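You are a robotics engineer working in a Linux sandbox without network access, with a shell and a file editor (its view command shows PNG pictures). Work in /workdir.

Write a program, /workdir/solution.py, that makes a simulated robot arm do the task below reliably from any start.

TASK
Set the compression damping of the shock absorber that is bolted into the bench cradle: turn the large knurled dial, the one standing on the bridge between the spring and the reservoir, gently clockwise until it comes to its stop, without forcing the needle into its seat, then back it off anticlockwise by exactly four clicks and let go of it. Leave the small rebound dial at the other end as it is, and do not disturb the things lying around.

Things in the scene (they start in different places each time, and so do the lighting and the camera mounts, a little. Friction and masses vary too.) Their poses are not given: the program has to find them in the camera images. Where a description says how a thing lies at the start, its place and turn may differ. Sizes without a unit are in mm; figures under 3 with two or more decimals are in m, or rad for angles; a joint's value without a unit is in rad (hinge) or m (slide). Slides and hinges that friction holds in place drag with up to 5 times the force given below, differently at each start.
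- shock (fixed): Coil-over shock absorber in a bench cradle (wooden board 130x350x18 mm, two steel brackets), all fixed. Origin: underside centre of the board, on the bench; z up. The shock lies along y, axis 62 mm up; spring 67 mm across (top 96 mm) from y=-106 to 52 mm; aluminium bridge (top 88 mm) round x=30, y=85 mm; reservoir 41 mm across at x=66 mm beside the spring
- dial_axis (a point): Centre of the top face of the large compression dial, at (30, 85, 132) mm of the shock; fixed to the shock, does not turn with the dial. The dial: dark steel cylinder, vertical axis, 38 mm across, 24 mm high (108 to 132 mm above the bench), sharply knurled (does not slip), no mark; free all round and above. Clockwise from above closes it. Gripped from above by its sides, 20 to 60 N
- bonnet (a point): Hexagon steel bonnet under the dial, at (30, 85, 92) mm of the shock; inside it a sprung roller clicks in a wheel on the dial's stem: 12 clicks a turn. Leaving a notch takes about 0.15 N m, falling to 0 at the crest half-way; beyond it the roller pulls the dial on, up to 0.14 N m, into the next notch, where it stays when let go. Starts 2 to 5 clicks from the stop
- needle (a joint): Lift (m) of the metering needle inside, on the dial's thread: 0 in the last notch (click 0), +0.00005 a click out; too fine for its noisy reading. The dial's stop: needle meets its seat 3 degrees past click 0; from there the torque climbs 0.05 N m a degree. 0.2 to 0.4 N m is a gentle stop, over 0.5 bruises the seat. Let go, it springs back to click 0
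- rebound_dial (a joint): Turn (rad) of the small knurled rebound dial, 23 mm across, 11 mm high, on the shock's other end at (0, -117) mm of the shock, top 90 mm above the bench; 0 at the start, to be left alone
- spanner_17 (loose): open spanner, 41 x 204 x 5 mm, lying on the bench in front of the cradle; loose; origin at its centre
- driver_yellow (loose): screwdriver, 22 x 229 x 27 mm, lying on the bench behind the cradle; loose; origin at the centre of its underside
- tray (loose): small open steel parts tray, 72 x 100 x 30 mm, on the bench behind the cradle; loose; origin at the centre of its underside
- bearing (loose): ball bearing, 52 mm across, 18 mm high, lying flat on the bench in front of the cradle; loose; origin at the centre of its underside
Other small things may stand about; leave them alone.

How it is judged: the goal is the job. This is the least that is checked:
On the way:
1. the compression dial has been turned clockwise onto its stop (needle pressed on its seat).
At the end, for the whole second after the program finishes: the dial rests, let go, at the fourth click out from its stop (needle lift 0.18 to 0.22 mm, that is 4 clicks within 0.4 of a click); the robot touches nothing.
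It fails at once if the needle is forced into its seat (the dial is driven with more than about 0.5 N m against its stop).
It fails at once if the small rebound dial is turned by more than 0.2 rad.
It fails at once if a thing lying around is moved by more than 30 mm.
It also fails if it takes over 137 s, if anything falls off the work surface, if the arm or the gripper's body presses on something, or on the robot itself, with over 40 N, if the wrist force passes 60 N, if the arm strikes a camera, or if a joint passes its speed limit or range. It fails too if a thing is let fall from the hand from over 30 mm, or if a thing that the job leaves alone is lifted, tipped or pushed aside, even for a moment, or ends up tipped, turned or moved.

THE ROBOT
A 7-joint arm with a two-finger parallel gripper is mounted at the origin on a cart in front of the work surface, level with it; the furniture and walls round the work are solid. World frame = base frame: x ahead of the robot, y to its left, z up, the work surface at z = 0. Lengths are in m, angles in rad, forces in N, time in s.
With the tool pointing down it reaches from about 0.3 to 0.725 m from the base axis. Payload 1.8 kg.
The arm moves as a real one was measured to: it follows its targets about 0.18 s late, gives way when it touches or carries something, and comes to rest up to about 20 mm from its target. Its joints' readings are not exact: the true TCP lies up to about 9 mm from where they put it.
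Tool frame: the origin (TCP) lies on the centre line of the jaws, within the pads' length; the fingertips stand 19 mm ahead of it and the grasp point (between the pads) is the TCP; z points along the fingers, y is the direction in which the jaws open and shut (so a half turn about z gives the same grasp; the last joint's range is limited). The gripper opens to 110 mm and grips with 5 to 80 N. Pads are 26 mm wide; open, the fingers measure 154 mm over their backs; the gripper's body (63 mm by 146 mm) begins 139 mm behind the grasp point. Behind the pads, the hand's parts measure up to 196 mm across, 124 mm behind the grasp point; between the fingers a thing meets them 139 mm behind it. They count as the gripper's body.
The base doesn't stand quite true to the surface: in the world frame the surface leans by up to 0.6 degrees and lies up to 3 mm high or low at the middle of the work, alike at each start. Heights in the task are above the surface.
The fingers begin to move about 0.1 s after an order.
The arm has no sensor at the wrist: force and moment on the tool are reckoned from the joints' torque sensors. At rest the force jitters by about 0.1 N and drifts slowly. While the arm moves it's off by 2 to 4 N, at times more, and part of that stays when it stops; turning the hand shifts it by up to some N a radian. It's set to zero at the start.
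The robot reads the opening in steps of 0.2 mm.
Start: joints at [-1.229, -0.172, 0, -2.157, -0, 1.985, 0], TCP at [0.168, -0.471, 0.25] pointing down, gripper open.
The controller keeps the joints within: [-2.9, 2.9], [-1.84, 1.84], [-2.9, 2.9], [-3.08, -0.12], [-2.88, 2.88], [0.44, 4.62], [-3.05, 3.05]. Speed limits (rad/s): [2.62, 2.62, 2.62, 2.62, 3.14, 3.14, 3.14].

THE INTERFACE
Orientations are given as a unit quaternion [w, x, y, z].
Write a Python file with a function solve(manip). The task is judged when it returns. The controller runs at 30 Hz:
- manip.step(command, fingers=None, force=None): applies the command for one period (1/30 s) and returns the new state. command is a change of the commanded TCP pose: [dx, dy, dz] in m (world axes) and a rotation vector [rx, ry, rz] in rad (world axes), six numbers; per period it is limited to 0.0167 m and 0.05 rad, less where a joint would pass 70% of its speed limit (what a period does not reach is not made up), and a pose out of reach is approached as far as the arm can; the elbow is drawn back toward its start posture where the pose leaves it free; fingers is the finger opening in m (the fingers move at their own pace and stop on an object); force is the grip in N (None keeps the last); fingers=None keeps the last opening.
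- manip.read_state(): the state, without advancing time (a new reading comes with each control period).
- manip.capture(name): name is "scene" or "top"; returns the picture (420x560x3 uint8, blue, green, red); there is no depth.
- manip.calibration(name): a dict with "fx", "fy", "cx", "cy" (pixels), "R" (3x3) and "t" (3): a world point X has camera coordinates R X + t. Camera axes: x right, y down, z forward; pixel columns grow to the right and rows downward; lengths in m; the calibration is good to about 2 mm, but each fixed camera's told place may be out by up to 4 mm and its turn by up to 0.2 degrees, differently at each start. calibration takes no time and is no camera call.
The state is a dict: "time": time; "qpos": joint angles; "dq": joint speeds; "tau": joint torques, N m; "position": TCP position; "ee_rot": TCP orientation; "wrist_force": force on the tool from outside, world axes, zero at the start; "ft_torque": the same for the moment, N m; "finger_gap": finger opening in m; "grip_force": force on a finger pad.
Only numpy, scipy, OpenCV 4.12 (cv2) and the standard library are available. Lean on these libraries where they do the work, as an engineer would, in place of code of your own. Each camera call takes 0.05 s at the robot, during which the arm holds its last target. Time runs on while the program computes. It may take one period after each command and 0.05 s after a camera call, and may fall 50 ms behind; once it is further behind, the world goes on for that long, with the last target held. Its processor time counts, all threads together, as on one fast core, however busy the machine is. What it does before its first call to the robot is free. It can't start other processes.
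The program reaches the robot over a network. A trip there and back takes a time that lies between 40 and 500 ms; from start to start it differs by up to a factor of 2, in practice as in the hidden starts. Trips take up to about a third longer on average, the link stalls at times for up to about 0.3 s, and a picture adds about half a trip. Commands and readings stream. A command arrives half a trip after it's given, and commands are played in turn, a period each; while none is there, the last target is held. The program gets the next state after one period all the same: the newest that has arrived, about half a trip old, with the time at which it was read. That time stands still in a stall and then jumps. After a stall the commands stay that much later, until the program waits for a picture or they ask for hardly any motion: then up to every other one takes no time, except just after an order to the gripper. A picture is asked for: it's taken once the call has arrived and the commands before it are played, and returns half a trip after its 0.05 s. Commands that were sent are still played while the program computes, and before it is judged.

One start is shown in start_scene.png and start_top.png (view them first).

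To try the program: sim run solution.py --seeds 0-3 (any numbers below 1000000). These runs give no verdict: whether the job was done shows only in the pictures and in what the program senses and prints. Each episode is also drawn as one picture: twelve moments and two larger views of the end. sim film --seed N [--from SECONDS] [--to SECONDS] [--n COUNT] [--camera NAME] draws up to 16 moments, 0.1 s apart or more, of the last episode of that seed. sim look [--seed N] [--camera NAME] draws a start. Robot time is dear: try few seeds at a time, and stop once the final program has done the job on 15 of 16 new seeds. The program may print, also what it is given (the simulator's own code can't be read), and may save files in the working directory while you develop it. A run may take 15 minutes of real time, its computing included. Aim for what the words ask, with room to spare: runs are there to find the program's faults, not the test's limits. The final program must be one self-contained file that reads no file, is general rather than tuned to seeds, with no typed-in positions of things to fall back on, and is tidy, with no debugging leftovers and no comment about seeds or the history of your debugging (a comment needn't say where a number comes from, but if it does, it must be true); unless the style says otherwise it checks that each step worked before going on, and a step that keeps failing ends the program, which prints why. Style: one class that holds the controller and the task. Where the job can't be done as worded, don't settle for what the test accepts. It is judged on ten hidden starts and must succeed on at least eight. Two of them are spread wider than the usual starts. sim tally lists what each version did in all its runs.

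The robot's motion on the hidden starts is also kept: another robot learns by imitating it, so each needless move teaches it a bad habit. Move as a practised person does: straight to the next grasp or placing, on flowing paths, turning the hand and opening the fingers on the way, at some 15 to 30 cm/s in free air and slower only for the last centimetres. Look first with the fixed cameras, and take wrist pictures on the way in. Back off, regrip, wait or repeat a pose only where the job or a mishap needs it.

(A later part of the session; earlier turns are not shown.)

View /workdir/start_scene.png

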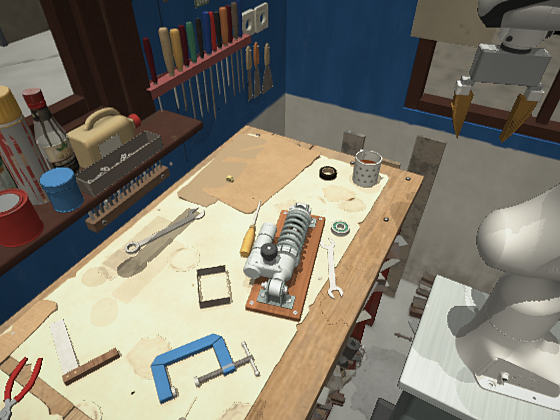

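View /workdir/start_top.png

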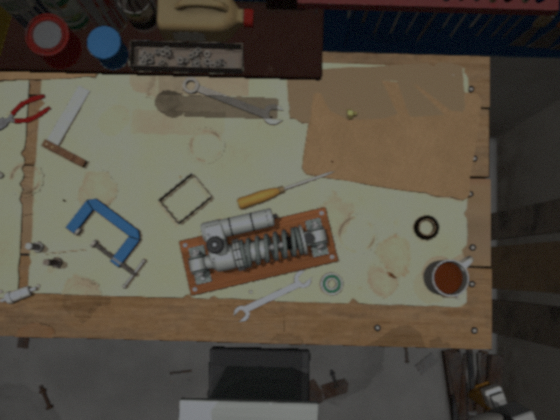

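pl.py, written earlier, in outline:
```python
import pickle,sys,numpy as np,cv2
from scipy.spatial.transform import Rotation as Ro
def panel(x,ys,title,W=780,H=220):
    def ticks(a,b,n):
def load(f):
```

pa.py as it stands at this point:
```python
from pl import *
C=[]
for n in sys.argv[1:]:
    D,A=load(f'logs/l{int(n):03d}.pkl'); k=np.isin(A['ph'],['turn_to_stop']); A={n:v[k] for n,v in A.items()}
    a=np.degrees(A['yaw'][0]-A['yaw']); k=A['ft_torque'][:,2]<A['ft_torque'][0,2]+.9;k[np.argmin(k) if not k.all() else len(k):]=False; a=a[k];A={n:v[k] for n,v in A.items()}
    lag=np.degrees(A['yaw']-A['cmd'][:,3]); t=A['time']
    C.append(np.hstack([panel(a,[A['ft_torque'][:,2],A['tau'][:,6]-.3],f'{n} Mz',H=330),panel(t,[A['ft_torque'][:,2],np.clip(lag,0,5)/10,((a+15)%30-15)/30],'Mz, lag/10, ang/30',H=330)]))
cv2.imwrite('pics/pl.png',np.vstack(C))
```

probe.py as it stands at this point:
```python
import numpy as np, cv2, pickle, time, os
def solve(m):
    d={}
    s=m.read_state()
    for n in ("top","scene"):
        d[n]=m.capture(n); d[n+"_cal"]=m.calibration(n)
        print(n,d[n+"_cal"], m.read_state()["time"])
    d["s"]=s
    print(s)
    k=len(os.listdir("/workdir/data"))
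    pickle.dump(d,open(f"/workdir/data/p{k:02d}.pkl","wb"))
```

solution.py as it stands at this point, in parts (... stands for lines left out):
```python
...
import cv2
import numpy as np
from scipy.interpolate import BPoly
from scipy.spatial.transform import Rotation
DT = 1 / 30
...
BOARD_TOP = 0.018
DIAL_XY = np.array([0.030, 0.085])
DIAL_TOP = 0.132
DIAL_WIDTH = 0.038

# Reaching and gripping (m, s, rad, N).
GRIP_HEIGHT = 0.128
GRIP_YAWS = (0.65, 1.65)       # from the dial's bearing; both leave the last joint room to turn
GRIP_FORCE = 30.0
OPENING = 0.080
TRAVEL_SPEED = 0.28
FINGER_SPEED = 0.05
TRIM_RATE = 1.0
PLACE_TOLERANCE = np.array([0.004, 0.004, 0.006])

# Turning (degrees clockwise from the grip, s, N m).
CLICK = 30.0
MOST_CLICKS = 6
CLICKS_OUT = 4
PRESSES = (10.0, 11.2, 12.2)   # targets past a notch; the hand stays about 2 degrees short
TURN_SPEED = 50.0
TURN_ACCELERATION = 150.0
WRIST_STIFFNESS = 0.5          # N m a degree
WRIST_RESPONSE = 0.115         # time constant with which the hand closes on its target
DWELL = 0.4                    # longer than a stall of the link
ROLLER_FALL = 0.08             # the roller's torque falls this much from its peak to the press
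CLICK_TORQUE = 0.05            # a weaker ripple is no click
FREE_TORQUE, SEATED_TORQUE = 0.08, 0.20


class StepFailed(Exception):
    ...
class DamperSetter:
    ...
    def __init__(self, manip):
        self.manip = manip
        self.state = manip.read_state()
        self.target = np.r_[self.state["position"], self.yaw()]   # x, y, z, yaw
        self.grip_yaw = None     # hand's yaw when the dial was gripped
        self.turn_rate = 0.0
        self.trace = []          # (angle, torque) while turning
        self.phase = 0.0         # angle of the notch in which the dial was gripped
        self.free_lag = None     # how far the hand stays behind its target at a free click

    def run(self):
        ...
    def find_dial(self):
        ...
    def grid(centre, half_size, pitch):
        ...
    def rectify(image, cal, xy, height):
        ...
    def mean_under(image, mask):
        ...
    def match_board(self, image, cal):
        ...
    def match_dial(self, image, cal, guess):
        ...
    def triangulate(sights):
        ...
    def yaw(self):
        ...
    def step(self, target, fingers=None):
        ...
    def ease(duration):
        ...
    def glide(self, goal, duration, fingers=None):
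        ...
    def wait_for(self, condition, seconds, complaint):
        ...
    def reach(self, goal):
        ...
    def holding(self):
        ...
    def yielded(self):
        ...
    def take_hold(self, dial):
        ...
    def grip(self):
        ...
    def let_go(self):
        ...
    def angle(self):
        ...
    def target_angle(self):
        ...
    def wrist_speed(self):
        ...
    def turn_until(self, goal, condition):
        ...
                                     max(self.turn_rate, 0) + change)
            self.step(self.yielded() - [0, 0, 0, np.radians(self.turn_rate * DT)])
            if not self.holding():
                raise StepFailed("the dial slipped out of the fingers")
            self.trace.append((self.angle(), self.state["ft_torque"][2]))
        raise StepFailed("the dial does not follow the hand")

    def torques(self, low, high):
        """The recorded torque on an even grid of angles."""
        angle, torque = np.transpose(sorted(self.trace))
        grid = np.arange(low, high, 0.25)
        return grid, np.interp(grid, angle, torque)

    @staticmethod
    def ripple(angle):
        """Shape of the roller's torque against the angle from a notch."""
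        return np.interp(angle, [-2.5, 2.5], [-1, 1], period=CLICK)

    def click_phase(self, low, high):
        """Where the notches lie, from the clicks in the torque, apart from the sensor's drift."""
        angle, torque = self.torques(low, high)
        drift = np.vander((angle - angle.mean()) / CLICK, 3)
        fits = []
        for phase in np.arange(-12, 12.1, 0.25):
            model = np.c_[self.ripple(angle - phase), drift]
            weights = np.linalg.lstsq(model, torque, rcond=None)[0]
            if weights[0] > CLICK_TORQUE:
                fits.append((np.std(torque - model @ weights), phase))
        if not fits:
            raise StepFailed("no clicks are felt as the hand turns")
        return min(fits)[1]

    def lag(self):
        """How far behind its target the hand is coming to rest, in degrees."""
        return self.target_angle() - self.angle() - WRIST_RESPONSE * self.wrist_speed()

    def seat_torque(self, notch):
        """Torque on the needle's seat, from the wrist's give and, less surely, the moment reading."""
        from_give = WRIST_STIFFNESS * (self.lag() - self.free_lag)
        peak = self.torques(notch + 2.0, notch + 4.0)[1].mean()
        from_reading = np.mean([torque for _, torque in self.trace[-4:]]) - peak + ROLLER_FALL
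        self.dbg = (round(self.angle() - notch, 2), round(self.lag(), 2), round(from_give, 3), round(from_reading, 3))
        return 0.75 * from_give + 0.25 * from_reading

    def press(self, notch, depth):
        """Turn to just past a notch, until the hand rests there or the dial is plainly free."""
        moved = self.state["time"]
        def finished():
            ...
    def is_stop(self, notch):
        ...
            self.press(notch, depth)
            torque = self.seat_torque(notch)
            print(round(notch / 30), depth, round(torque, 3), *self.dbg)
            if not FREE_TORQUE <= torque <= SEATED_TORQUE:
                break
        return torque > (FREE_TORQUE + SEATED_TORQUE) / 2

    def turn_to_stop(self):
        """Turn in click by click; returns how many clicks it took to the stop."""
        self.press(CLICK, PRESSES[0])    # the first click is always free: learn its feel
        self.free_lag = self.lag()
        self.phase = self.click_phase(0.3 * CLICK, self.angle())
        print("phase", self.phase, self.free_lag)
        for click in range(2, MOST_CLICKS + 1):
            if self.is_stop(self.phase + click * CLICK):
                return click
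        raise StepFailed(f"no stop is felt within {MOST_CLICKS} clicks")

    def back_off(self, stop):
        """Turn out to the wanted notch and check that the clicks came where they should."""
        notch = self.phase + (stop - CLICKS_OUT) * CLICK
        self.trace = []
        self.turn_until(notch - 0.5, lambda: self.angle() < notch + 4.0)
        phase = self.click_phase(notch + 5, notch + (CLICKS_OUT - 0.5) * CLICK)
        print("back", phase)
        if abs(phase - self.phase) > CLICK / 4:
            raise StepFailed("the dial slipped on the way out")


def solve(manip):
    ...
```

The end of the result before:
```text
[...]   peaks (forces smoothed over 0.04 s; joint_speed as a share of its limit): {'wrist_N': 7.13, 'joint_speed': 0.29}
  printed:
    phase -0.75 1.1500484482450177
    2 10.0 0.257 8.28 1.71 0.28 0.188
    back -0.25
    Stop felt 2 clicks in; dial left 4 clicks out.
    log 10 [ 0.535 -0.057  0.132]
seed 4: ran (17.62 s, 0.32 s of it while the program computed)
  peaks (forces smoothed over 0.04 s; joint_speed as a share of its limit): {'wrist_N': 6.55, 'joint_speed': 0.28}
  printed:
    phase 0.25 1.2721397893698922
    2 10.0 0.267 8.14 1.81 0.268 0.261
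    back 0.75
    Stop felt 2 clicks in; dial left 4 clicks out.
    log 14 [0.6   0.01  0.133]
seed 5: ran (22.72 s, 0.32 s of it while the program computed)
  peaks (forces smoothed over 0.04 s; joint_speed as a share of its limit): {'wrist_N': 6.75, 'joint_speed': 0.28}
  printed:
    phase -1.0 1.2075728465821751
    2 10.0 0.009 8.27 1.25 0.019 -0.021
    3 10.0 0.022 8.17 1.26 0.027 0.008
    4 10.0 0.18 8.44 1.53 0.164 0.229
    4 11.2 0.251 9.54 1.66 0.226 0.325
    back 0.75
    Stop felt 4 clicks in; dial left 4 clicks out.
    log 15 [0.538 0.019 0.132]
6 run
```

```bash
cd /workdir; cat > ph.py <<'E'
from pl import *
for n in sys.argv[1:]:
    D,A=load(f'logs/l{int(n):03d}.pkl'); k=np.where(A['ph']=='turn_to_stop')[0]; y0=A['yaw'][k[0]-1]; a=np.degrees(y0-A['yaw']); out=[]
    for ph in ('turn_to_stop','back_off'):
        k=A['ph']==ph; o=np.argsort(a[k]); x=a[k][o]; y=A['ft_torque'][k,2][o]; r=[]
        for c in range(-60,181,30):
            if c-6<x[0] or c+4>x[-1]: continue
            g=np.arange(c-6,c+4,.2); yy=np.interp(g,x,y); best=[]
            for p in np.arange(-3,3,.1):
                M=np.c_[np.interp(g-c-p,[-2,2],[-1,1],period=30),g*0+1]; w=np.linalg.lstsq(M,yy,rcond=None)[0]; best.append((np.std(yy-M@w),p))
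            r.append(f'{c}:{min(best)[1]:+.1f}')
        out.append(' '.join(r))
    k=np.isin(A['ph'],['turn_to_stop','back_off']); M=A['M'][k][:,:2,:2]
    X=np.concatenate([np.tile(np.eye(2),(k.sum(),1,1)),M],2).reshape(-1,4); w=np.linalg.lstsq(X,A['position'][k,:2].ravel(),rcond=None)[0]
    print(n,' | '.join(out),' c',((w[:2]-D['X'][:2])*1e3).round(1),'e',(w[2:]*1e3).round(1),'z',(A['position'][k,2][[0,-1]]*1e3).round(1),'gap',A['finger_gap'][k].mean().round(4))
E
python3 ph.py 10 11 12 13 14 15; python3 pl.py 3 13 15
```

View /workdir/pics/pl.png

```text
10 30:-0.7 60:-1.0 | -30:-0.4 0:-0.3 30:-0.7 60:-1.0  c [ 3.3 -3. ] e [-3.6 -0.2] z [128.1 128.2] gap 0.0354
11 30:-0.5 60:-0.7 90:-1.2 | 0:+0.6 30:+0.5 60:+0.1 90:-0.9  c [ 3.8 -7.4] e [-3.4  0.1] z [126.7 126.6] gap 0.0354
12 30:-0.7 60:-1.0 90:-0.5 | 0:-0.1 30:-0.4 60:-0.5 90:-0.2  c [ 6.5 -3.3] e [-5.  0.] z [127.8 127.8] gap 0.0354
13 30:-0.3 60:-0.3 90:-0.1 120:+0.0 | 30:+0.1 60:+0.4 90:-0.4 120:+0.0  c [ 7.9 -8.5] e [-2.8  0.1] z [126.9 126.9] gap 0.0354
14 30:+0.4 60:-0.2 | -30:+0.4 0:+0.7 30:+0.3 60:-0.3  c [ 8.  -6.3] e [-7.1  0. ] z [126.  125.8] gap 0.0354
15 30:-0.8 60:-0.4 90:+0.0 120:-1.6 | 30:+0.3 60:+2.9 90:-0.5 120:+1.3  c [ 4.3 -5.7] e [-2.2  0. ] z [127.9 128. ] gap 0.0354
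```

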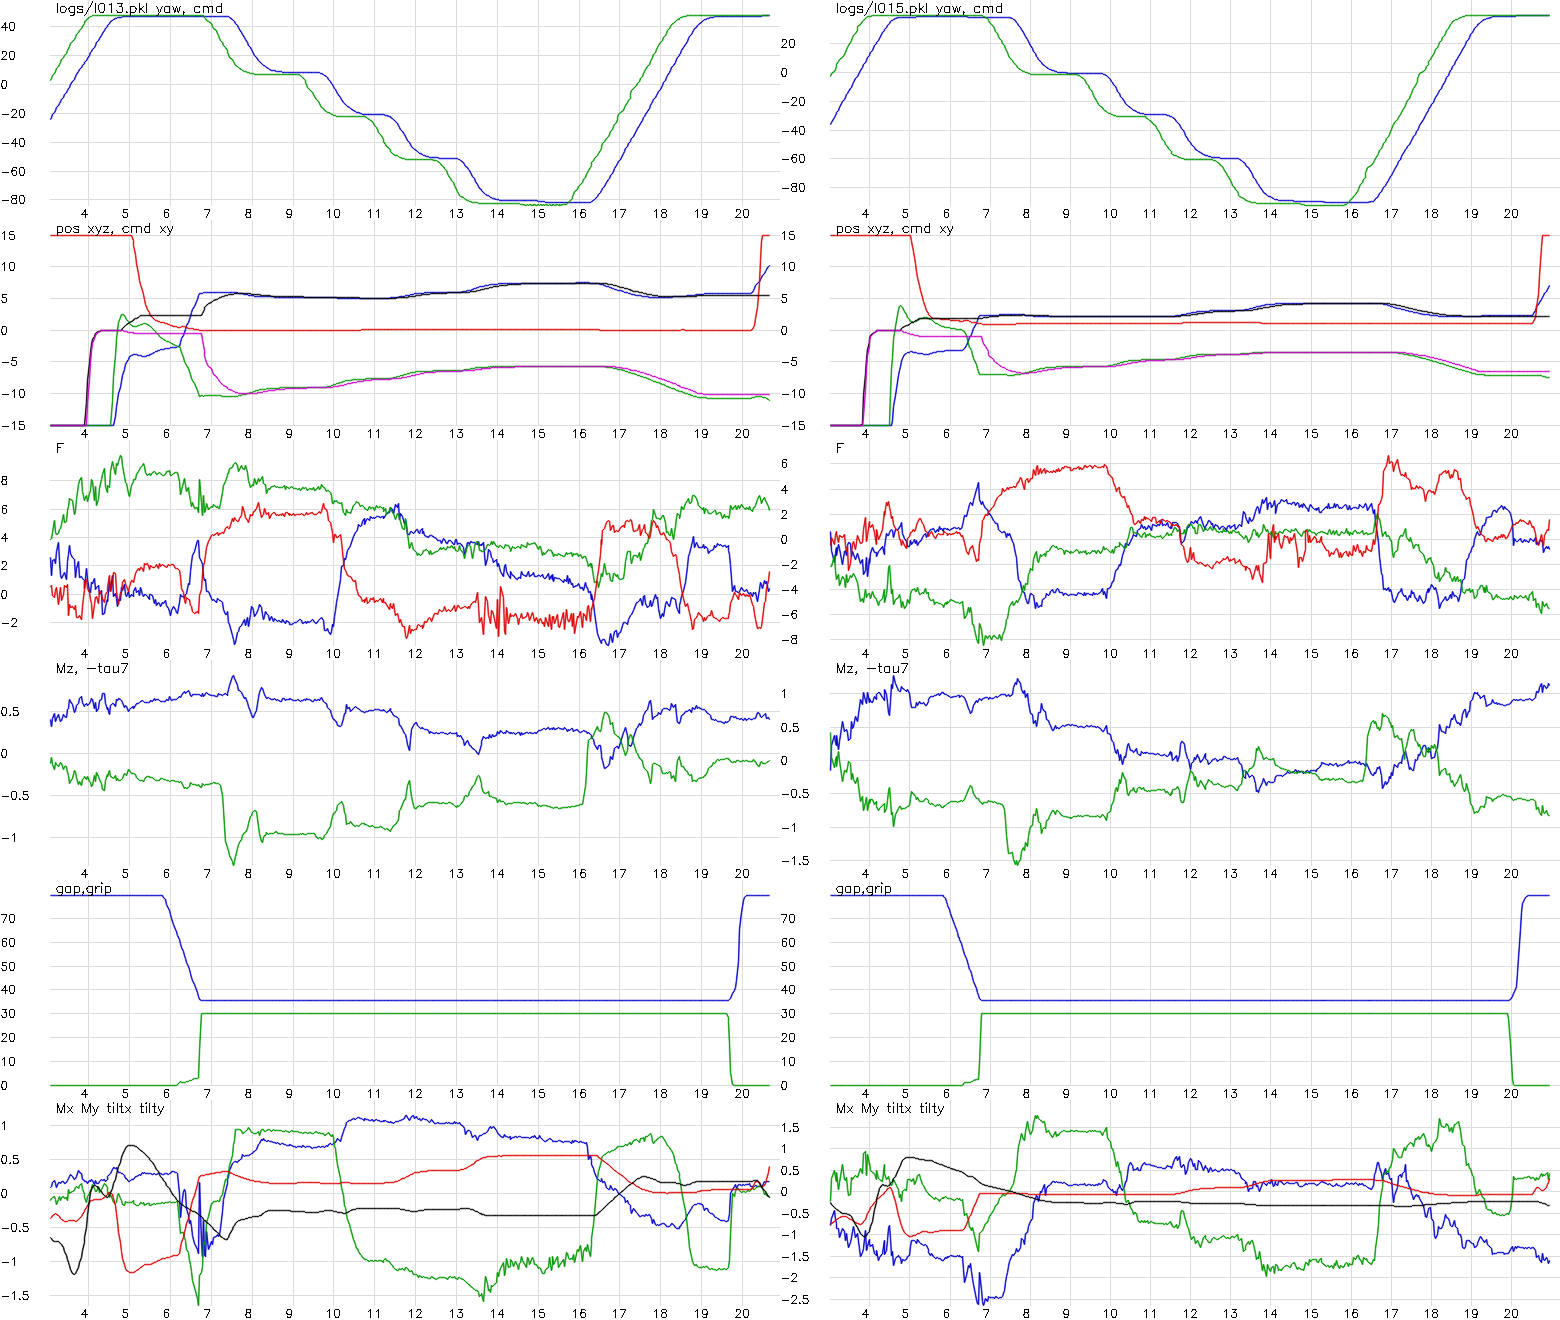

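```bash
cd /workdir; sed -i 's/^GRIP_FORCE = 30.0/GRIP_FORCE = 42.0/; s/(10.0, 11.2, 12.2)/(10.6, 11.6, 12.4)/' solution.py; cat solution.py wrap.txt > dev.py; sim run dev.py --seeds 1,5,6,7 | grep -v drawn; python3 ph.py 16 17 18 19;  python3 pl.py 3 16 17 18 19
```

View /workdir/pics/pl.png

```text
seed 1: ran (21.24 s, 0.31 s of it while the program computed)
  peaks (forces smoothed over 0.04 s; joint_speed as a share of its limit): {'wrist_N': 5.92, 'joint_speed': 0.28}
  printed:
    phase -0.5 1.2583212990533816
    2 10.6 0.007 8.89 1.26 0.002 0.023
    3 10.6 -0.018 8.91 1.24 -0.011 -0.04
    4 10.6 0.202 8.89 1.7 0.223 0.142
    back 0.25
    Stop felt 4 clicks in; dial left 4 clicks out.
    log 19 [0.565 0.108 0.132]
seed 5: ran (21.71 s, 0.32 s of it while the program computed)
  peaks (forces smoothed over 0.04 s; joint_speed as a share of its limit): {'wrist_N': 6.98, 'joint_speed': 0.28}
  printed:
    phase -1.0 1.1876076724572866
    2 10.6 0.007 8.81 1.22 0.014 -0.014
    3 10.6 0.027 8.78 1.25 0.029 0.02
    4 10.6 0.234 8.94 1.63 0.223 0.265
    back -0.5
    Stop felt 4 clicks in; dial left 4 clicks out.
    log 18 [0.538 0.019 0.132]
seed 6: ran (18.92 s, 0.32 s of it while the program computed)
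  peaks (forces smoothed over 0.04 s; joint_speed as a share of its limit): {'wrist_N': 6.35, 'joint_speed': 0.28}
  printed:
    phase 0.25 1.2131798732913217
    2 10.6 0.402 8.66 1.92 0.353 0.549
    back 0.5
    Stop felt 2 clicks in; dial left 4 clicks out.
    log 17 [0.637 0.099 0.132]
seed 7: ran (18.5 s, 0.31 s of it while the program computed)
  peaks (forces smoothed over 0.04 s; joint_speed as a share of its limit): {'wrist_N': 6.59, 'joint_speed': 0.28}
  printed:
    phase 12.0 0.8437209497190277
    2 10.6 0.34 8.93 1.64 0.399 0.163
    back 12.0
    Stop felt 2 clicks in; dial left 4 clicks out.
    log 16 [0.582 0.068 0.131]
4 run
16 30:+0.0 60:+0.3 | -30:-2.3 0:+1.1 30:-0.7 60:+1.2  c [ 6.7 -5.6] e [-5.8  0. ] z [126.7 126.5] gap 0.0351
17 30:+0.1 60:-0.3 | -30:+0.6 0:+0.3 30:-0.1 60:-0.3  c [ 4.  -4.4] e [-5.1  0.2] z [124.6 124.4] gap 0.0351
18 30:-0.8 60:-0.5 90:-0.1 120:-1.3 | 30:+0.6 60:+0.5 90:-0.7 120:-0.1  c [ 4.3 -5.7] e [-2.2  0. ] z [127.9 128. ] gap 0.0351
19 30:-0.3 60:-0.3 90:+0.2 120:+0.0 | 30:+0.5 60:-0.1 90:+1.1 120:+0.6  c [ 7.9 -8.5] e [-2.8  0.1] z [126.9 126.9] gap 0.0351
```

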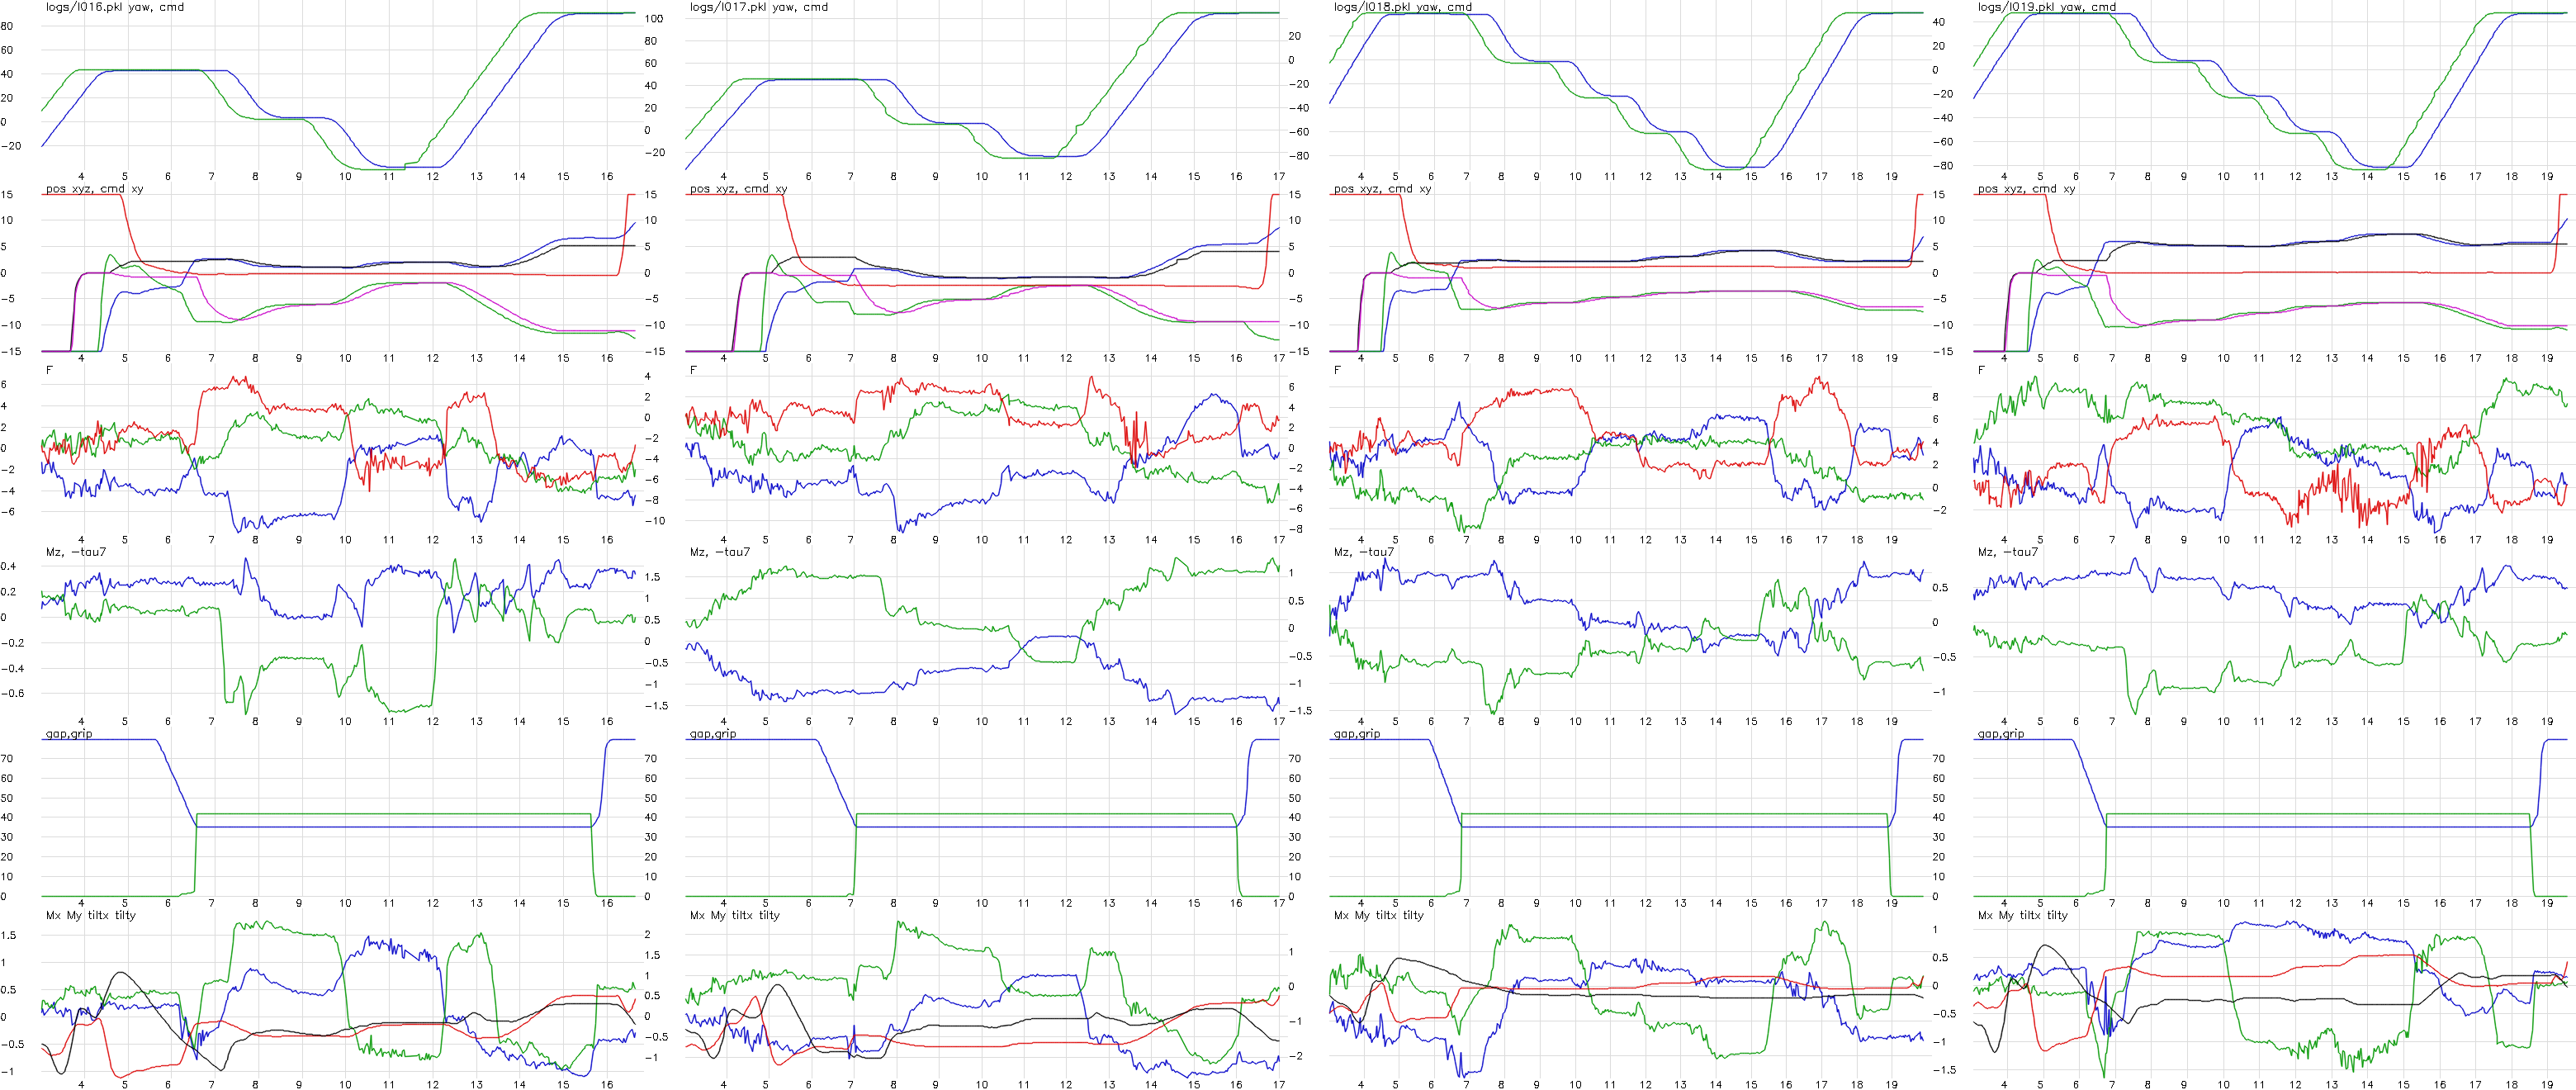

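```bash
cd /workdir; python3 pa.py 16 17; python3 pa.py 16 17; python3 - <<'E'
from pl import *
np.set_printoptions(suppress=True,linewidth=200,precision=2)
D,A=load('logs/l016.pkl'); k=np.where(A['ph']=='turn_to_stop')[0]; y0=A['yaw'][k[0]-1]; a=np.degrees(y0-A['yaw'])
for i in range(k[0]-22,k[0]+3): print(A['time'][i].round(2),a[i].round(2),(A['position'][i]-D['X'])*1e3,A['finger_gap'][i].round(4),round(A['grip_force'][i],1),A['ft_torque'][i],A['wrist_force'][i])
b=A['ph']=='back_off'
im=cv2.imread('pics/pl.png'); cv2.imwrite('pics/pl.png',np.vstack([im,panel(a[b],[A['ft_torque'][b,2],np.degrees(A['dq'][b,6])/100+.7],'back',W=1560,H=330)]))
E
```

View /workdir/pics/pl.png

```text
5.88 0.01 [-2.86 -2.67 -3.17] 0.069 0.0 [0.21 0.43 0.27] [-3.75  1.17  1.36]
5.92 0.0 [-2.83 -2.78 -3.23] 0.0674 0.0 [0.24 0.42 0.28] [-3.86  1.34  1.54]
5.95 -0.01 [-2.81 -2.9  -3.3 ] 0.0656 0.0 [0.21 0.45 0.27] [-4.09  1.1   1.3 ]
5.98 -0.02 [-2.78 -3.01 -3.36] 0.0641 0.0 [0.2  0.44 0.27] [-3.96  0.82  1.46]
6.0 -0.03 [-2.77 -3.07 -3.39] 0.0634 0.0 [0.21 0.43 0.26] [-3.81  1.03  1.31]
6.03 -0.04 [-2.75 -3.19 -3.45] 0.0616 0.0 [0.2  0.43 0.27] [-4.01  0.77  1.74]
6.07 -0.05 [-2.72 -3.31 -3.51] 0.06 0.0 [0.23 0.44 0.28] [-4.03  1.06  1.56]
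6.1 -0.06 [-2.7  -3.43 -3.57] 0.0582 0.0 [0.23 0.44 0.25] [-4.23  0.83  1.66]
6.12 -0.07 [-2.68 -3.52 -3.61] 0.0569 0.0 [0.21 0.41 0.27] [-3.87  1.04  1.43]
6.16 -0.08 [-2.66 -3.64 -3.66] 0.0553 0.0 [0.22 0.41 0.27] [-3.91  0.98  1.51]
6.19 -0.09 [-2.62 -3.77 -3.71] 0.0535 0.3 [0.11 0.31 0.28] [-3.77  0.89  1.12]
6.23 -0.08 [-2.1  -4.08 -3.67] 0.0517 1.2 [-0.42  0.04  0.24] [-2.97 -0.55  0.9 ]
6.28 -0.04 [-1.41 -4.92 -3.61] 0.0495 1.1 [-0.24 -0.06  0.27] [-2.53 -0.2   0.37]
6.31 -0.03 [-0.92 -5.68 -3.6 ] 0.0477 0.9 [-0.01 -0.05  0.29] [-2.75  0.22  0.19]
6.34 -0.03 [-0.44 -6.28 -3.59] 0.0461 1.0 [-0.05 -0.13  0.3 ] [-2.44  0.14 -0.15]
6.38 -0.03 [ 0.02 -6.76 -3.63] 0.0446 1.5 [-0.28 -0.23  0.31] [-2.54 -0.51 -0.51]
6.39 -0.03 [ 0.27 -7.   -3.67] 0.0437 1.6 [-0.37 -0.28  0.31] [-2.17 -0.66 -0.22]
6.4 -0.02 [ 0.41 -7.13 -3.69] 0.0432 1.5 [-0.3  -0.26  0.31] [-2.18 -0.54  0.02]
6.43 -0.01 [ 0.96 -7.69 -3.77] 0.0417 1.5 [-0.37 -0.3   0.3 ] [-1.91 -0.98  0.3 ]
6.48 0.01 [ 1.73 -8.57 -3.84] 0.039 1.9 [-0.57 -0.48  0.31] [-1.4  -1.57  0.4 ]
6.52 0.02 [ 2.23 -9.13 -3.86] 0.0374 2.2 [-0.66 -0.6   0.28] [-0.88 -2.03  0.31]
6.58 0.0 [ 2.46 -9.38 -3.94] 0.0352 42.0 [-0.8  -0.25  0.26] [-1.98 -1.73  1.71]
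6.62 -0.0 [ 2.47 -9.44 -3.96] 0.0352 42.0 [-0.31 -0.06  0.27] [-2.66 -1.1   3.51]
6.65 -0.01 [ 2.51 -9.43 -3.96] 0.0352 42.0 [-0.32  0.11  0.25] [-2.7  -0.73  4.13]
6.68 -0.02 [ 2.53 -9.4  -3.97] 0.0352 42.0 [-0.54  0.25  0.26] [-3.33 -1.46  4.58]
```

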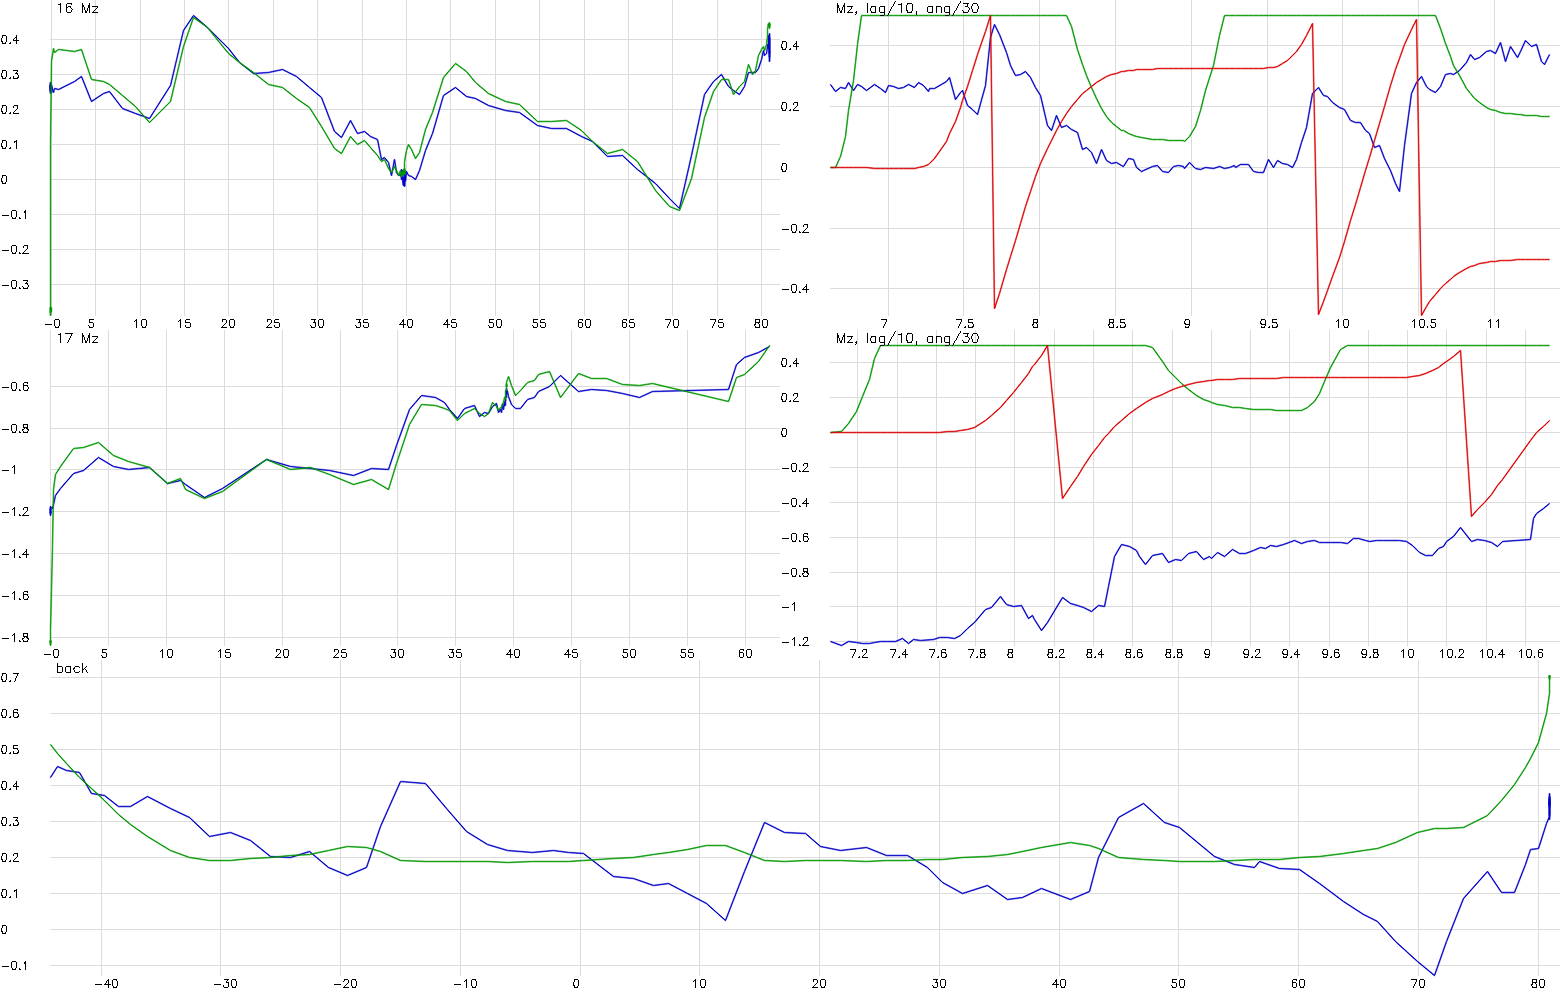

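```bash
cd /workdir; cat > fit.py <<'E'
from pl import *
rip=lambda a: np.interp(a,[-2.2,2.2],[-1,1],period=30)
def fit(tr,lo,hi,bin=1.0):
    a,t=np.transpose([s for s in tr if lo<s[0]<hi])
    _,cell=np.unique(np.floor(a/bin),return_inverse=True)
    a,t=[np.bincount(cell,v)/np.bincount(cell) for v in (a,t)]
    w=1/np.sqrt(np.diff(a)+.5)
    P=np.arange(-6,24,.25); out=[]
    for p in P:
        M=np.c_[np.diff(rip(a-p)),np.diff(a)]*w[:,None]; y=np.diff(t)*w
        c=np.linalg.lstsq(M,y,rcond=None)[0]
        r=np.sum((y-M@c)**2) if c[0]>.05 else np.sum((y-y.mean())**2)*2
        out.append((len(y)*np.log(r)/2+min(p*p/2,3),c[0]))
    out=np.array(out); i=out[:,0].argmin(); far=abs((P-P[i]+15)%30-15)>4
    return P[i],round(out[i,1],2),round(out[far,0].min()-out[i,0],1)
if __name__=='__main__':
  for n in sys.argv[1:]:
    D,A=load(f'logs/l{int(n):03d}.pkl'); k=np.where(A['ph']=='turn_to_stop')[0]; y0=A['yaw'][k[0]-1]; a=np.degrees(y0-A['yaw'])
    tr=np.c_[a,A['ft_torque'][:,2]]; b=A['ph']=='back_off'
    G=[fit(np.delete(tr[k],range(s,s+7),0),.5,39)[0] for s in range(15,50,2)]
    print(n,*fit(tr[k],.5,39),'|',*(fit(tr[b],a[b].min()+1,a[b].max()-15) if b.any() else ()),'| gaps',min(G),max(G))
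E
python3 fit.py $(seq 6 19)
```

```text
6 -0.5 0.15 32.0 | 0.0 0.16 77.2 | gaps -0.5 -0.25
7 -0.25 0.15 26.1 | 0.5 0.17 64.1 | gaps -0.25 0.0
8 0.0 0.17 31.7 | | gaps -0.25 0.0
9 0.25 0.14 20.9 | | gaps 0.0 0.25
10 -0.5 0.17 37.9 | -0.5 0.16 80.9 | gaps -0.75 0.0
11 -0.25 0.13 24.9 | 0.25 0.18 60.9 | gaps -0.5 0.0
12 -0.5 0.17 33.7 | -0.25 0.18 76.0 | gaps -0.75 -0.25
13 0.25 0.18 31.8 | -0.25 0.13 47.0 | gaps -0.25 0.25
14 0.25 0.16 34.0 | 0.5 0.16 70.4 | gaps 0.0 0.5
15 -0.5 0.23 21.1 | 0.25 0.12 32.9 | gaps -0.5 0.25
16 13.75 0.16 17.7 | 13.75 0.16 58.2 | gaps 11.0 22.75
17 -0.5 0.16 9.0 | 0.5 0.2 46.4 | gaps -0.75 1.0
18 -0.25 0.23 21.0 | 0.0 0.17 33.9 | gaps -0.5 0.25
19 0.25 0.18 31.0 | 0.5 0.18 56.0 | gaps -0.25 0.25
```

```bash
cd /workdir; python3 - <<'E'
import re
s=open('solution.py').read()
a=s.index("    def torques("); b=s.index("    def lag(")
s=s[:a]+'''    def click_phase(self, low, high):
        """Where the notches lie, from the roller's sawtooth in the torque between two angles.

        The reading wanders as the hand turns, so its changes are fitted, not its level.
        """
        samples = np.array([sample for sample in self.trace if low < sample[0] < high])
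        _, degree = np.unique(np.floor(samples[:, 0]), return_inverse=True)
        angle, torque = (np.bincount(degree, column) / np.bincount(degree) for column in samples.T)
        weight = 1 / np.sqrt(np.diff(angle) + 0.5)
        change = np.diff(torque) * weight
        fits = []
        for phase in np.arange(-6, CLICK - 6, 0.25):
            sawtooth = np.interp(angle - phase, [-2.2, 2.2], [-1, 1], period=CLICK)
            model = np.c_[np.diff(sawtooth), np.diff(angle)] * weight[:, None]
            gains = np.linalg.lstsq(model, change, rcond=None)[0]
            if gains[0] > CLICK_TORQUE:
                misfit = len(change) * np.log(np.linalg.norm(change - model @ gains))
                surprise = min(phase ** 2 / 2, 3)   # a dial mostly rests in a notch
                fits.append((misfit + surprise, phase))
        if not fits:
            raise StepFailed("no clicks are felt as the hand turns")
        return min(fits)[1]

'''+s[b:]
s=s.replace('''        peak = self.torques(notch + 2.0, notch + 4.0)[1].mean()
''','''        peak = np.interp(notch + np.linspace(2, 4, 5), *np.transpose(sorted(self.trace))).mean()
''')
s=re.sub(r"        self.dbg = .*\n","",s)
s=re.sub(r"            print\(round\(notch.*\n","",s)
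s=re.sub(r'        print\("back".*\n',"",s)
a=s.index("    def turn_to_stop("); b=s.index("        for click in range(2")
s=s[:a]+'''    def learn_first_click(self):
        """Pass the first click, which is never the stop, for the notches' place and a free dial's feel."""
        self.press(CLICK, PRESSES[0])
        self.phase = self.click_phase(0.5, self.angle())
        if self.phase > 2.5:     # the dial had stuck on a crest
            self.press(self.phase + CLICK, PRESSES[0])
            self.phase = self.click_phase(0.5, self.angle())
        self.free_lag = self.lag()
        if self.free_lag > MOST_FREE_LAG:
            raise StepFailed("the dial is stiff at its first click")

    def turn_to_stop(self):
        """Turn in click by click; returns how many clicks it took to the stop."""
        self.learn_first_click()
'''+s[b:]
s=s.replace("DWELL = 0.4 ","MOST_FREE_LAG = 1.7            # a freely turning dial holds the hand back less than this\nDWELL = 0.4 ")
s=s.replace("# angle of the notch in which the dial was gripped","# the notches lie at this angle plus whole clicks")
s=s.replace("if abs(phase - self.phase) > CLICK / 4:","if abs((phase - self.phase + CLICK / 2) % CLICK - CLICK / 2) > CLICK / 4:")
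open('solution.py','w').write(s)
w=open('wrap.txt').read()
w=w.replace("def solve(m):",'''_p=DamperSetter.press
def pr(self,n,d):
    _p(self,n,d)
    if self.free_lag is None: print('ref',n,round(self.lag(),2))
    else:
        t=self.seat_torque(n); g=.5*(self.lag()-self.free_lag); print(n,d,'ang',round(self.angle()-n,1),'T',round(t,3),'give',round(g,3),'Mz',round((t-.75*g)*4,2))
DamperSetter.press=pr
def solve(m):''')
open('wrap.txt','w').write(w)
E
cat solution.py wrap.txt > dev.py; sim run dev.py --seeds 7-16 | grep -v 'drawn\|printed'; python3 ph.py $(seq 20 29); python3 fit.py $(seq 20 29)
```

```text
seed 7: ran (20.13 s, 0.31 s of it while the program computed)
  peaks (forces smoothed over 0.04 s; joint_speed as a share of its limit): {'wrist_N': 6.59, 'joint_speed': 0.28}
    ref 30.0 0.84
    ref 43.75 1.22
    73.5 10.6 ang 8.7 T 0.319 give 0.307 Mz 0.36
    Stop felt 2 clicks in; dial left 4 clicks out.
    log 21 [0.582 0.068 0.131]
seed 8: ran (23.22 s, 0.31 s of it while the program computed)
  peaks (forces smoothed over 0.04 s; joint_speed as a share of its limit): {'wrist_N': 7.32, 'joint_speed': 0.28}
    ref 30.0 1.19
    59.5 10.6 ang 9.0 T 0.005 give 0.011 Mz -0.01
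    89.5 10.6 ang 8.9 T 0.025 give 0.027 Mz 0.02
    119.5 10.6 ang 9.0 T 0.026 give 0.018 Mz 0.05
    149.5 10.6 ang 9.0 T 0.21 give 0.21 Mz 0.21
    Stop felt 5 clicks in; dial left 4 clicks out.
    log 23 [0.537 0.057 0.132]
seed 9: ran (22.99 s, 0.31 s of it while the program computed)
  peaks (forces smoothed over 0.04 s; joint_speed as a share of its limit): {'wrist_N': 7.35, 'joint_speed': 0.28}
    ref 30.0 0.77
    60.25 10.6 ang 9.3 T -0.0 give -0.017 Mz 0.05
    90.25 10.6 ang 9.3 T -0.029 give -0.031 Mz -0.02
    120.25 10.6 ang 9.3 T 0.239 give 0.24 Mz 0.24
    Stop felt 4 clicks in; dial left 4 clicks out.
    log 22 [ 0.488 -0.038  0.13 ]
seed 10: ran (19.74 s, 0.3 s of it while the program computed)
  peaks (forces smoothed over 0.04 s; joint_speed as a share of its limit): {'wrist_N': 6.32, 'joint_speed': 0.29}
    ref 30.0 1.23
    59.0 10.6 ang 8.9 T 0.038 give -0.002 Mz 0.16
    89.0 10.6 ang 8.8 T 0.328 give 0.291 Mz 0.44
    Stop felt 3 clicks in; dial left 4 clicks out.
    log 20 [0.559 0.08  0.131]
seed 11: ran (25.2 s, 0.31 s of it while the program computed)
  peaks (forces smoothed over 0.04 s; joint_speed as a share of its limit): {'wrist_N': 9.62, 'joint_speed': 0.28}
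    ref 30.0 1.27
    60.25 10.6 ang 8.9 T 0.02 give 0.02 Mz 0.02
    90.25 10.6 ang 8.8 T 0.02 give 0.034 Mz -0.02
    120.25 10.6 ang 8.8 T 0.004 give 0.011 Mz -0.01
    150.25 10.6 ang 8.8 T 0.244 give 0.236 Mz 0.27
    Stop felt 5 clicks in; dial left 4 clicks out.
    log 24 [ 0.584 -0.079  0.132]
seed 12: ran (22.85 s, 0.32 s of it while the program computed)
  peaks (forces smoothed over 0.04 s; joint_speed as a share of its limit): {'wrist_N': 6.72, 'joint_speed': 0.29}
    ref 30.0 1.21
    59.5 10.6 ang 8.8 T -0.012 give 0.009 Mz -0.08
    89.5 10.6 ang 9.3 T 0.087 give 0.011 Mz 0.32
    89.5 11.6 ang 10.0 T 0.071 give -0.014 Mz 0.32
    119.5 10.6 ang 8.8 T 0.303 give 0.272 Mz 0.4
    Stop felt 4 clicks in; dial left 4 clicks out.
    log 25 [0.548 0.017 0.133]
seed 13: ran (22.12 s, 0.31 s of it while the program computed)
  peaks (forces smoothed over 0.04 s; joint_speed as a share of its limit): {'wrist_N': 6.28, 'joint_speed': 0.28}
    ref 30.0 0.94
    ref 46.75 1.23
    77.25 10.6 ang 8.7 T 0.294 give 0.311 Mz 0.24
    Stop felt 2 clicks in; dial left 4 clicks out.
    log 26 [0.63  0.122 0.131]
seed 14: ran (19.2 s, 0.32 s of it while the program computed)
  peaks (forces smoothed over 0.04 s; joint_speed as a share of its limit): {'wrist_N': 6.43, 'joint_speed': 0.28}
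    ref 30.0 0.79
    59.75 10.6 ang 9.3 T 0.273 give 0.271 Mz 0.28
    Stop felt 2 clicks in; dial left 4 clicks out.
    log 27 [0.481 0.039 0.132]
seed 15: ran (24.8 s, 0.32 s of it while the program computed)
  peaks (forces smoothed over 0.04 s; joint_speed as a share of its limit): {'wrist_N': 7.69, 'joint_speed': 0.28}
    ref 30.0 1.2
    61.0 10.6 ang 8.9 T 0.009 give 0.045 Mz -0.1
    91.0 10.6 ang 8.8 T 0.028 give 0.039 Mz -0.0
    121.0 10.6 ang 8.7 T 0.053 give 0.055 Mz 0.05
    151.0 10.6 ang 8.7 T 0.378 give 0.373 Mz 0.39
    Stop felt 5 clicks in; dial left 4 clicks out.
    log 29 [0.605 0.065 0.132]
seed 16: ran (23.37 s, 0.33 s of it while the program computed)
  peaks (forces smoothed over 0.04 s; joint_speed as a share of its limit): {'wrist_N': 8.0, 'joint_speed': 0.29}
    ref 30.0 0.92
    59.5 10.6 ang 9.1 T 0.007 give 0.022 Mz -0.04
    89.5 10.6 ang 9.2 T -0.047 give -0.034 Mz -0.09
    119.5 10.6 ang 9.3 T 0.221 give 0.211 Mz 0.25
    Stop felt 4 clicks in; dial left 4 clicks out.
    log 28 [ 0.505 -0.006  0.13 ]
10 run
20 30:-0.3 60:+0.1 90:-0.5 | 0:-0.1 30:+0.7 60:-0.7 90:-0.4  c [ 6.  -6.3] e [-3.3  0. ] z [127.1 127.1] gap 0.0351
21 30:+0.0 60:-0.9 | -30:-3.0 0:-1.5 30:-1.0 60:-2.5  c [ 6.7 -5.6] e [-5.9  0.1] z [126.7 126.5] gap 0.0351
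22 30:+0.3 60:+0.0 90:-1.3 120:+0.7 | 30:+0.2 60:+0.5 90:+0.3 120:+0.3  c [ 3.1 -6.9] e [-0.9 -0. ] z [128.6 128.6] gap 0.0351
23 30:-0.1 60:-0.7 90:-1.3 120:-0.4 150:+0.5 | 60:-0.5 90:-0.7 120:-0.1 150:+0.1  c [ 4.6 -4.2] e [-3.3  0.1] z [127.9 128. ] gap 0.0351
24 30:+0.1 60:-0.7 90:-0.9 120:-0.1 150:+0.0 | 60:-0.3 90:-0.4 120:+0.0 150:+0.3  c [ 9.3 -5.5] e [-10.2   0.3] z [126.8 127. ] gap 0.0349
25 30:-1.3 60:-0.5 90:-0.4 120:-0.2 | 30:+0.1 60:-1.6 90:-0.6 120:+0.0  c [ 6.3 -6.6] e [-3.7  0.1] z [127.7 127.8] gap 0.0351
26 30:-3.0 60:+2.9 | -30:+2.6 0:-2.8 30:-1.5 60:-3.0  c [ 6.  -4.4] e [-6.5  0.3] z [124.5 124.3] gap 0.035
27 30:-0.3 60:+1.0 | -30:+0.3 0:+0.3 30:+0.5 60:+0.3  c [ 5.9 -9.2] e [-0.7 -0. ] z [128.5 128.5] gap 0.0352
28 30:-0.8 60:-1.1 90:-0.9 120:-0.3 | 30:+0.6 60:-0.1 90:-0.1 120:+0.6  c [ 5.8 -4.8] e [-3.9  0.1] z [128.6 128.6] gap 0.0351
29 30:+0.5 60:+0.4 90:-0.7 120:-0.8 150:+0.1 | 60:+0.0 90:+0.0 120:+1.2 150:+0.9  c [ 8.7 -6.4] e [-7.7  0.3] z [126.1 126.1] gap 0.0349
20 -1.0 0.17 17.4 | 0.0 0.11 7.8 | gaps -1.25 0.5
21 13.75 0.16 17.7 | 13.75 0.18 60.4 | gaps 11.0 22.75
22 0.25 0.12 21.4 | 0.25 0.15 59.1 | gaps 0.0 1.25
23 -0.5 0.13 19.7 | -0.5 0.16 59.1 | gaps -0.5 -0.25
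24 0.25 0.14 29.6 | -0.25 0.15 68.5 | gaps -0.25 0.25
25 -0.5 0.19 19.4 | -0.75 0.13 30.4 | gaps -0.75 0.25
26 16.75 0.16 13.4 | 17.75 0.13 28.7 | gaps 13.5 17.0
27 -0.25 0.16 21.6 | 0.5 0.2 71.5 | gaps -0.25 0.0
28 -0.5 0.18 11.6 | 0.25 0.16 40.2 | gaps -0.5 0.25
29 1.0 0.12 20.1 | 0.0 0.16 41.2 | gaps -0.5 1.0
```

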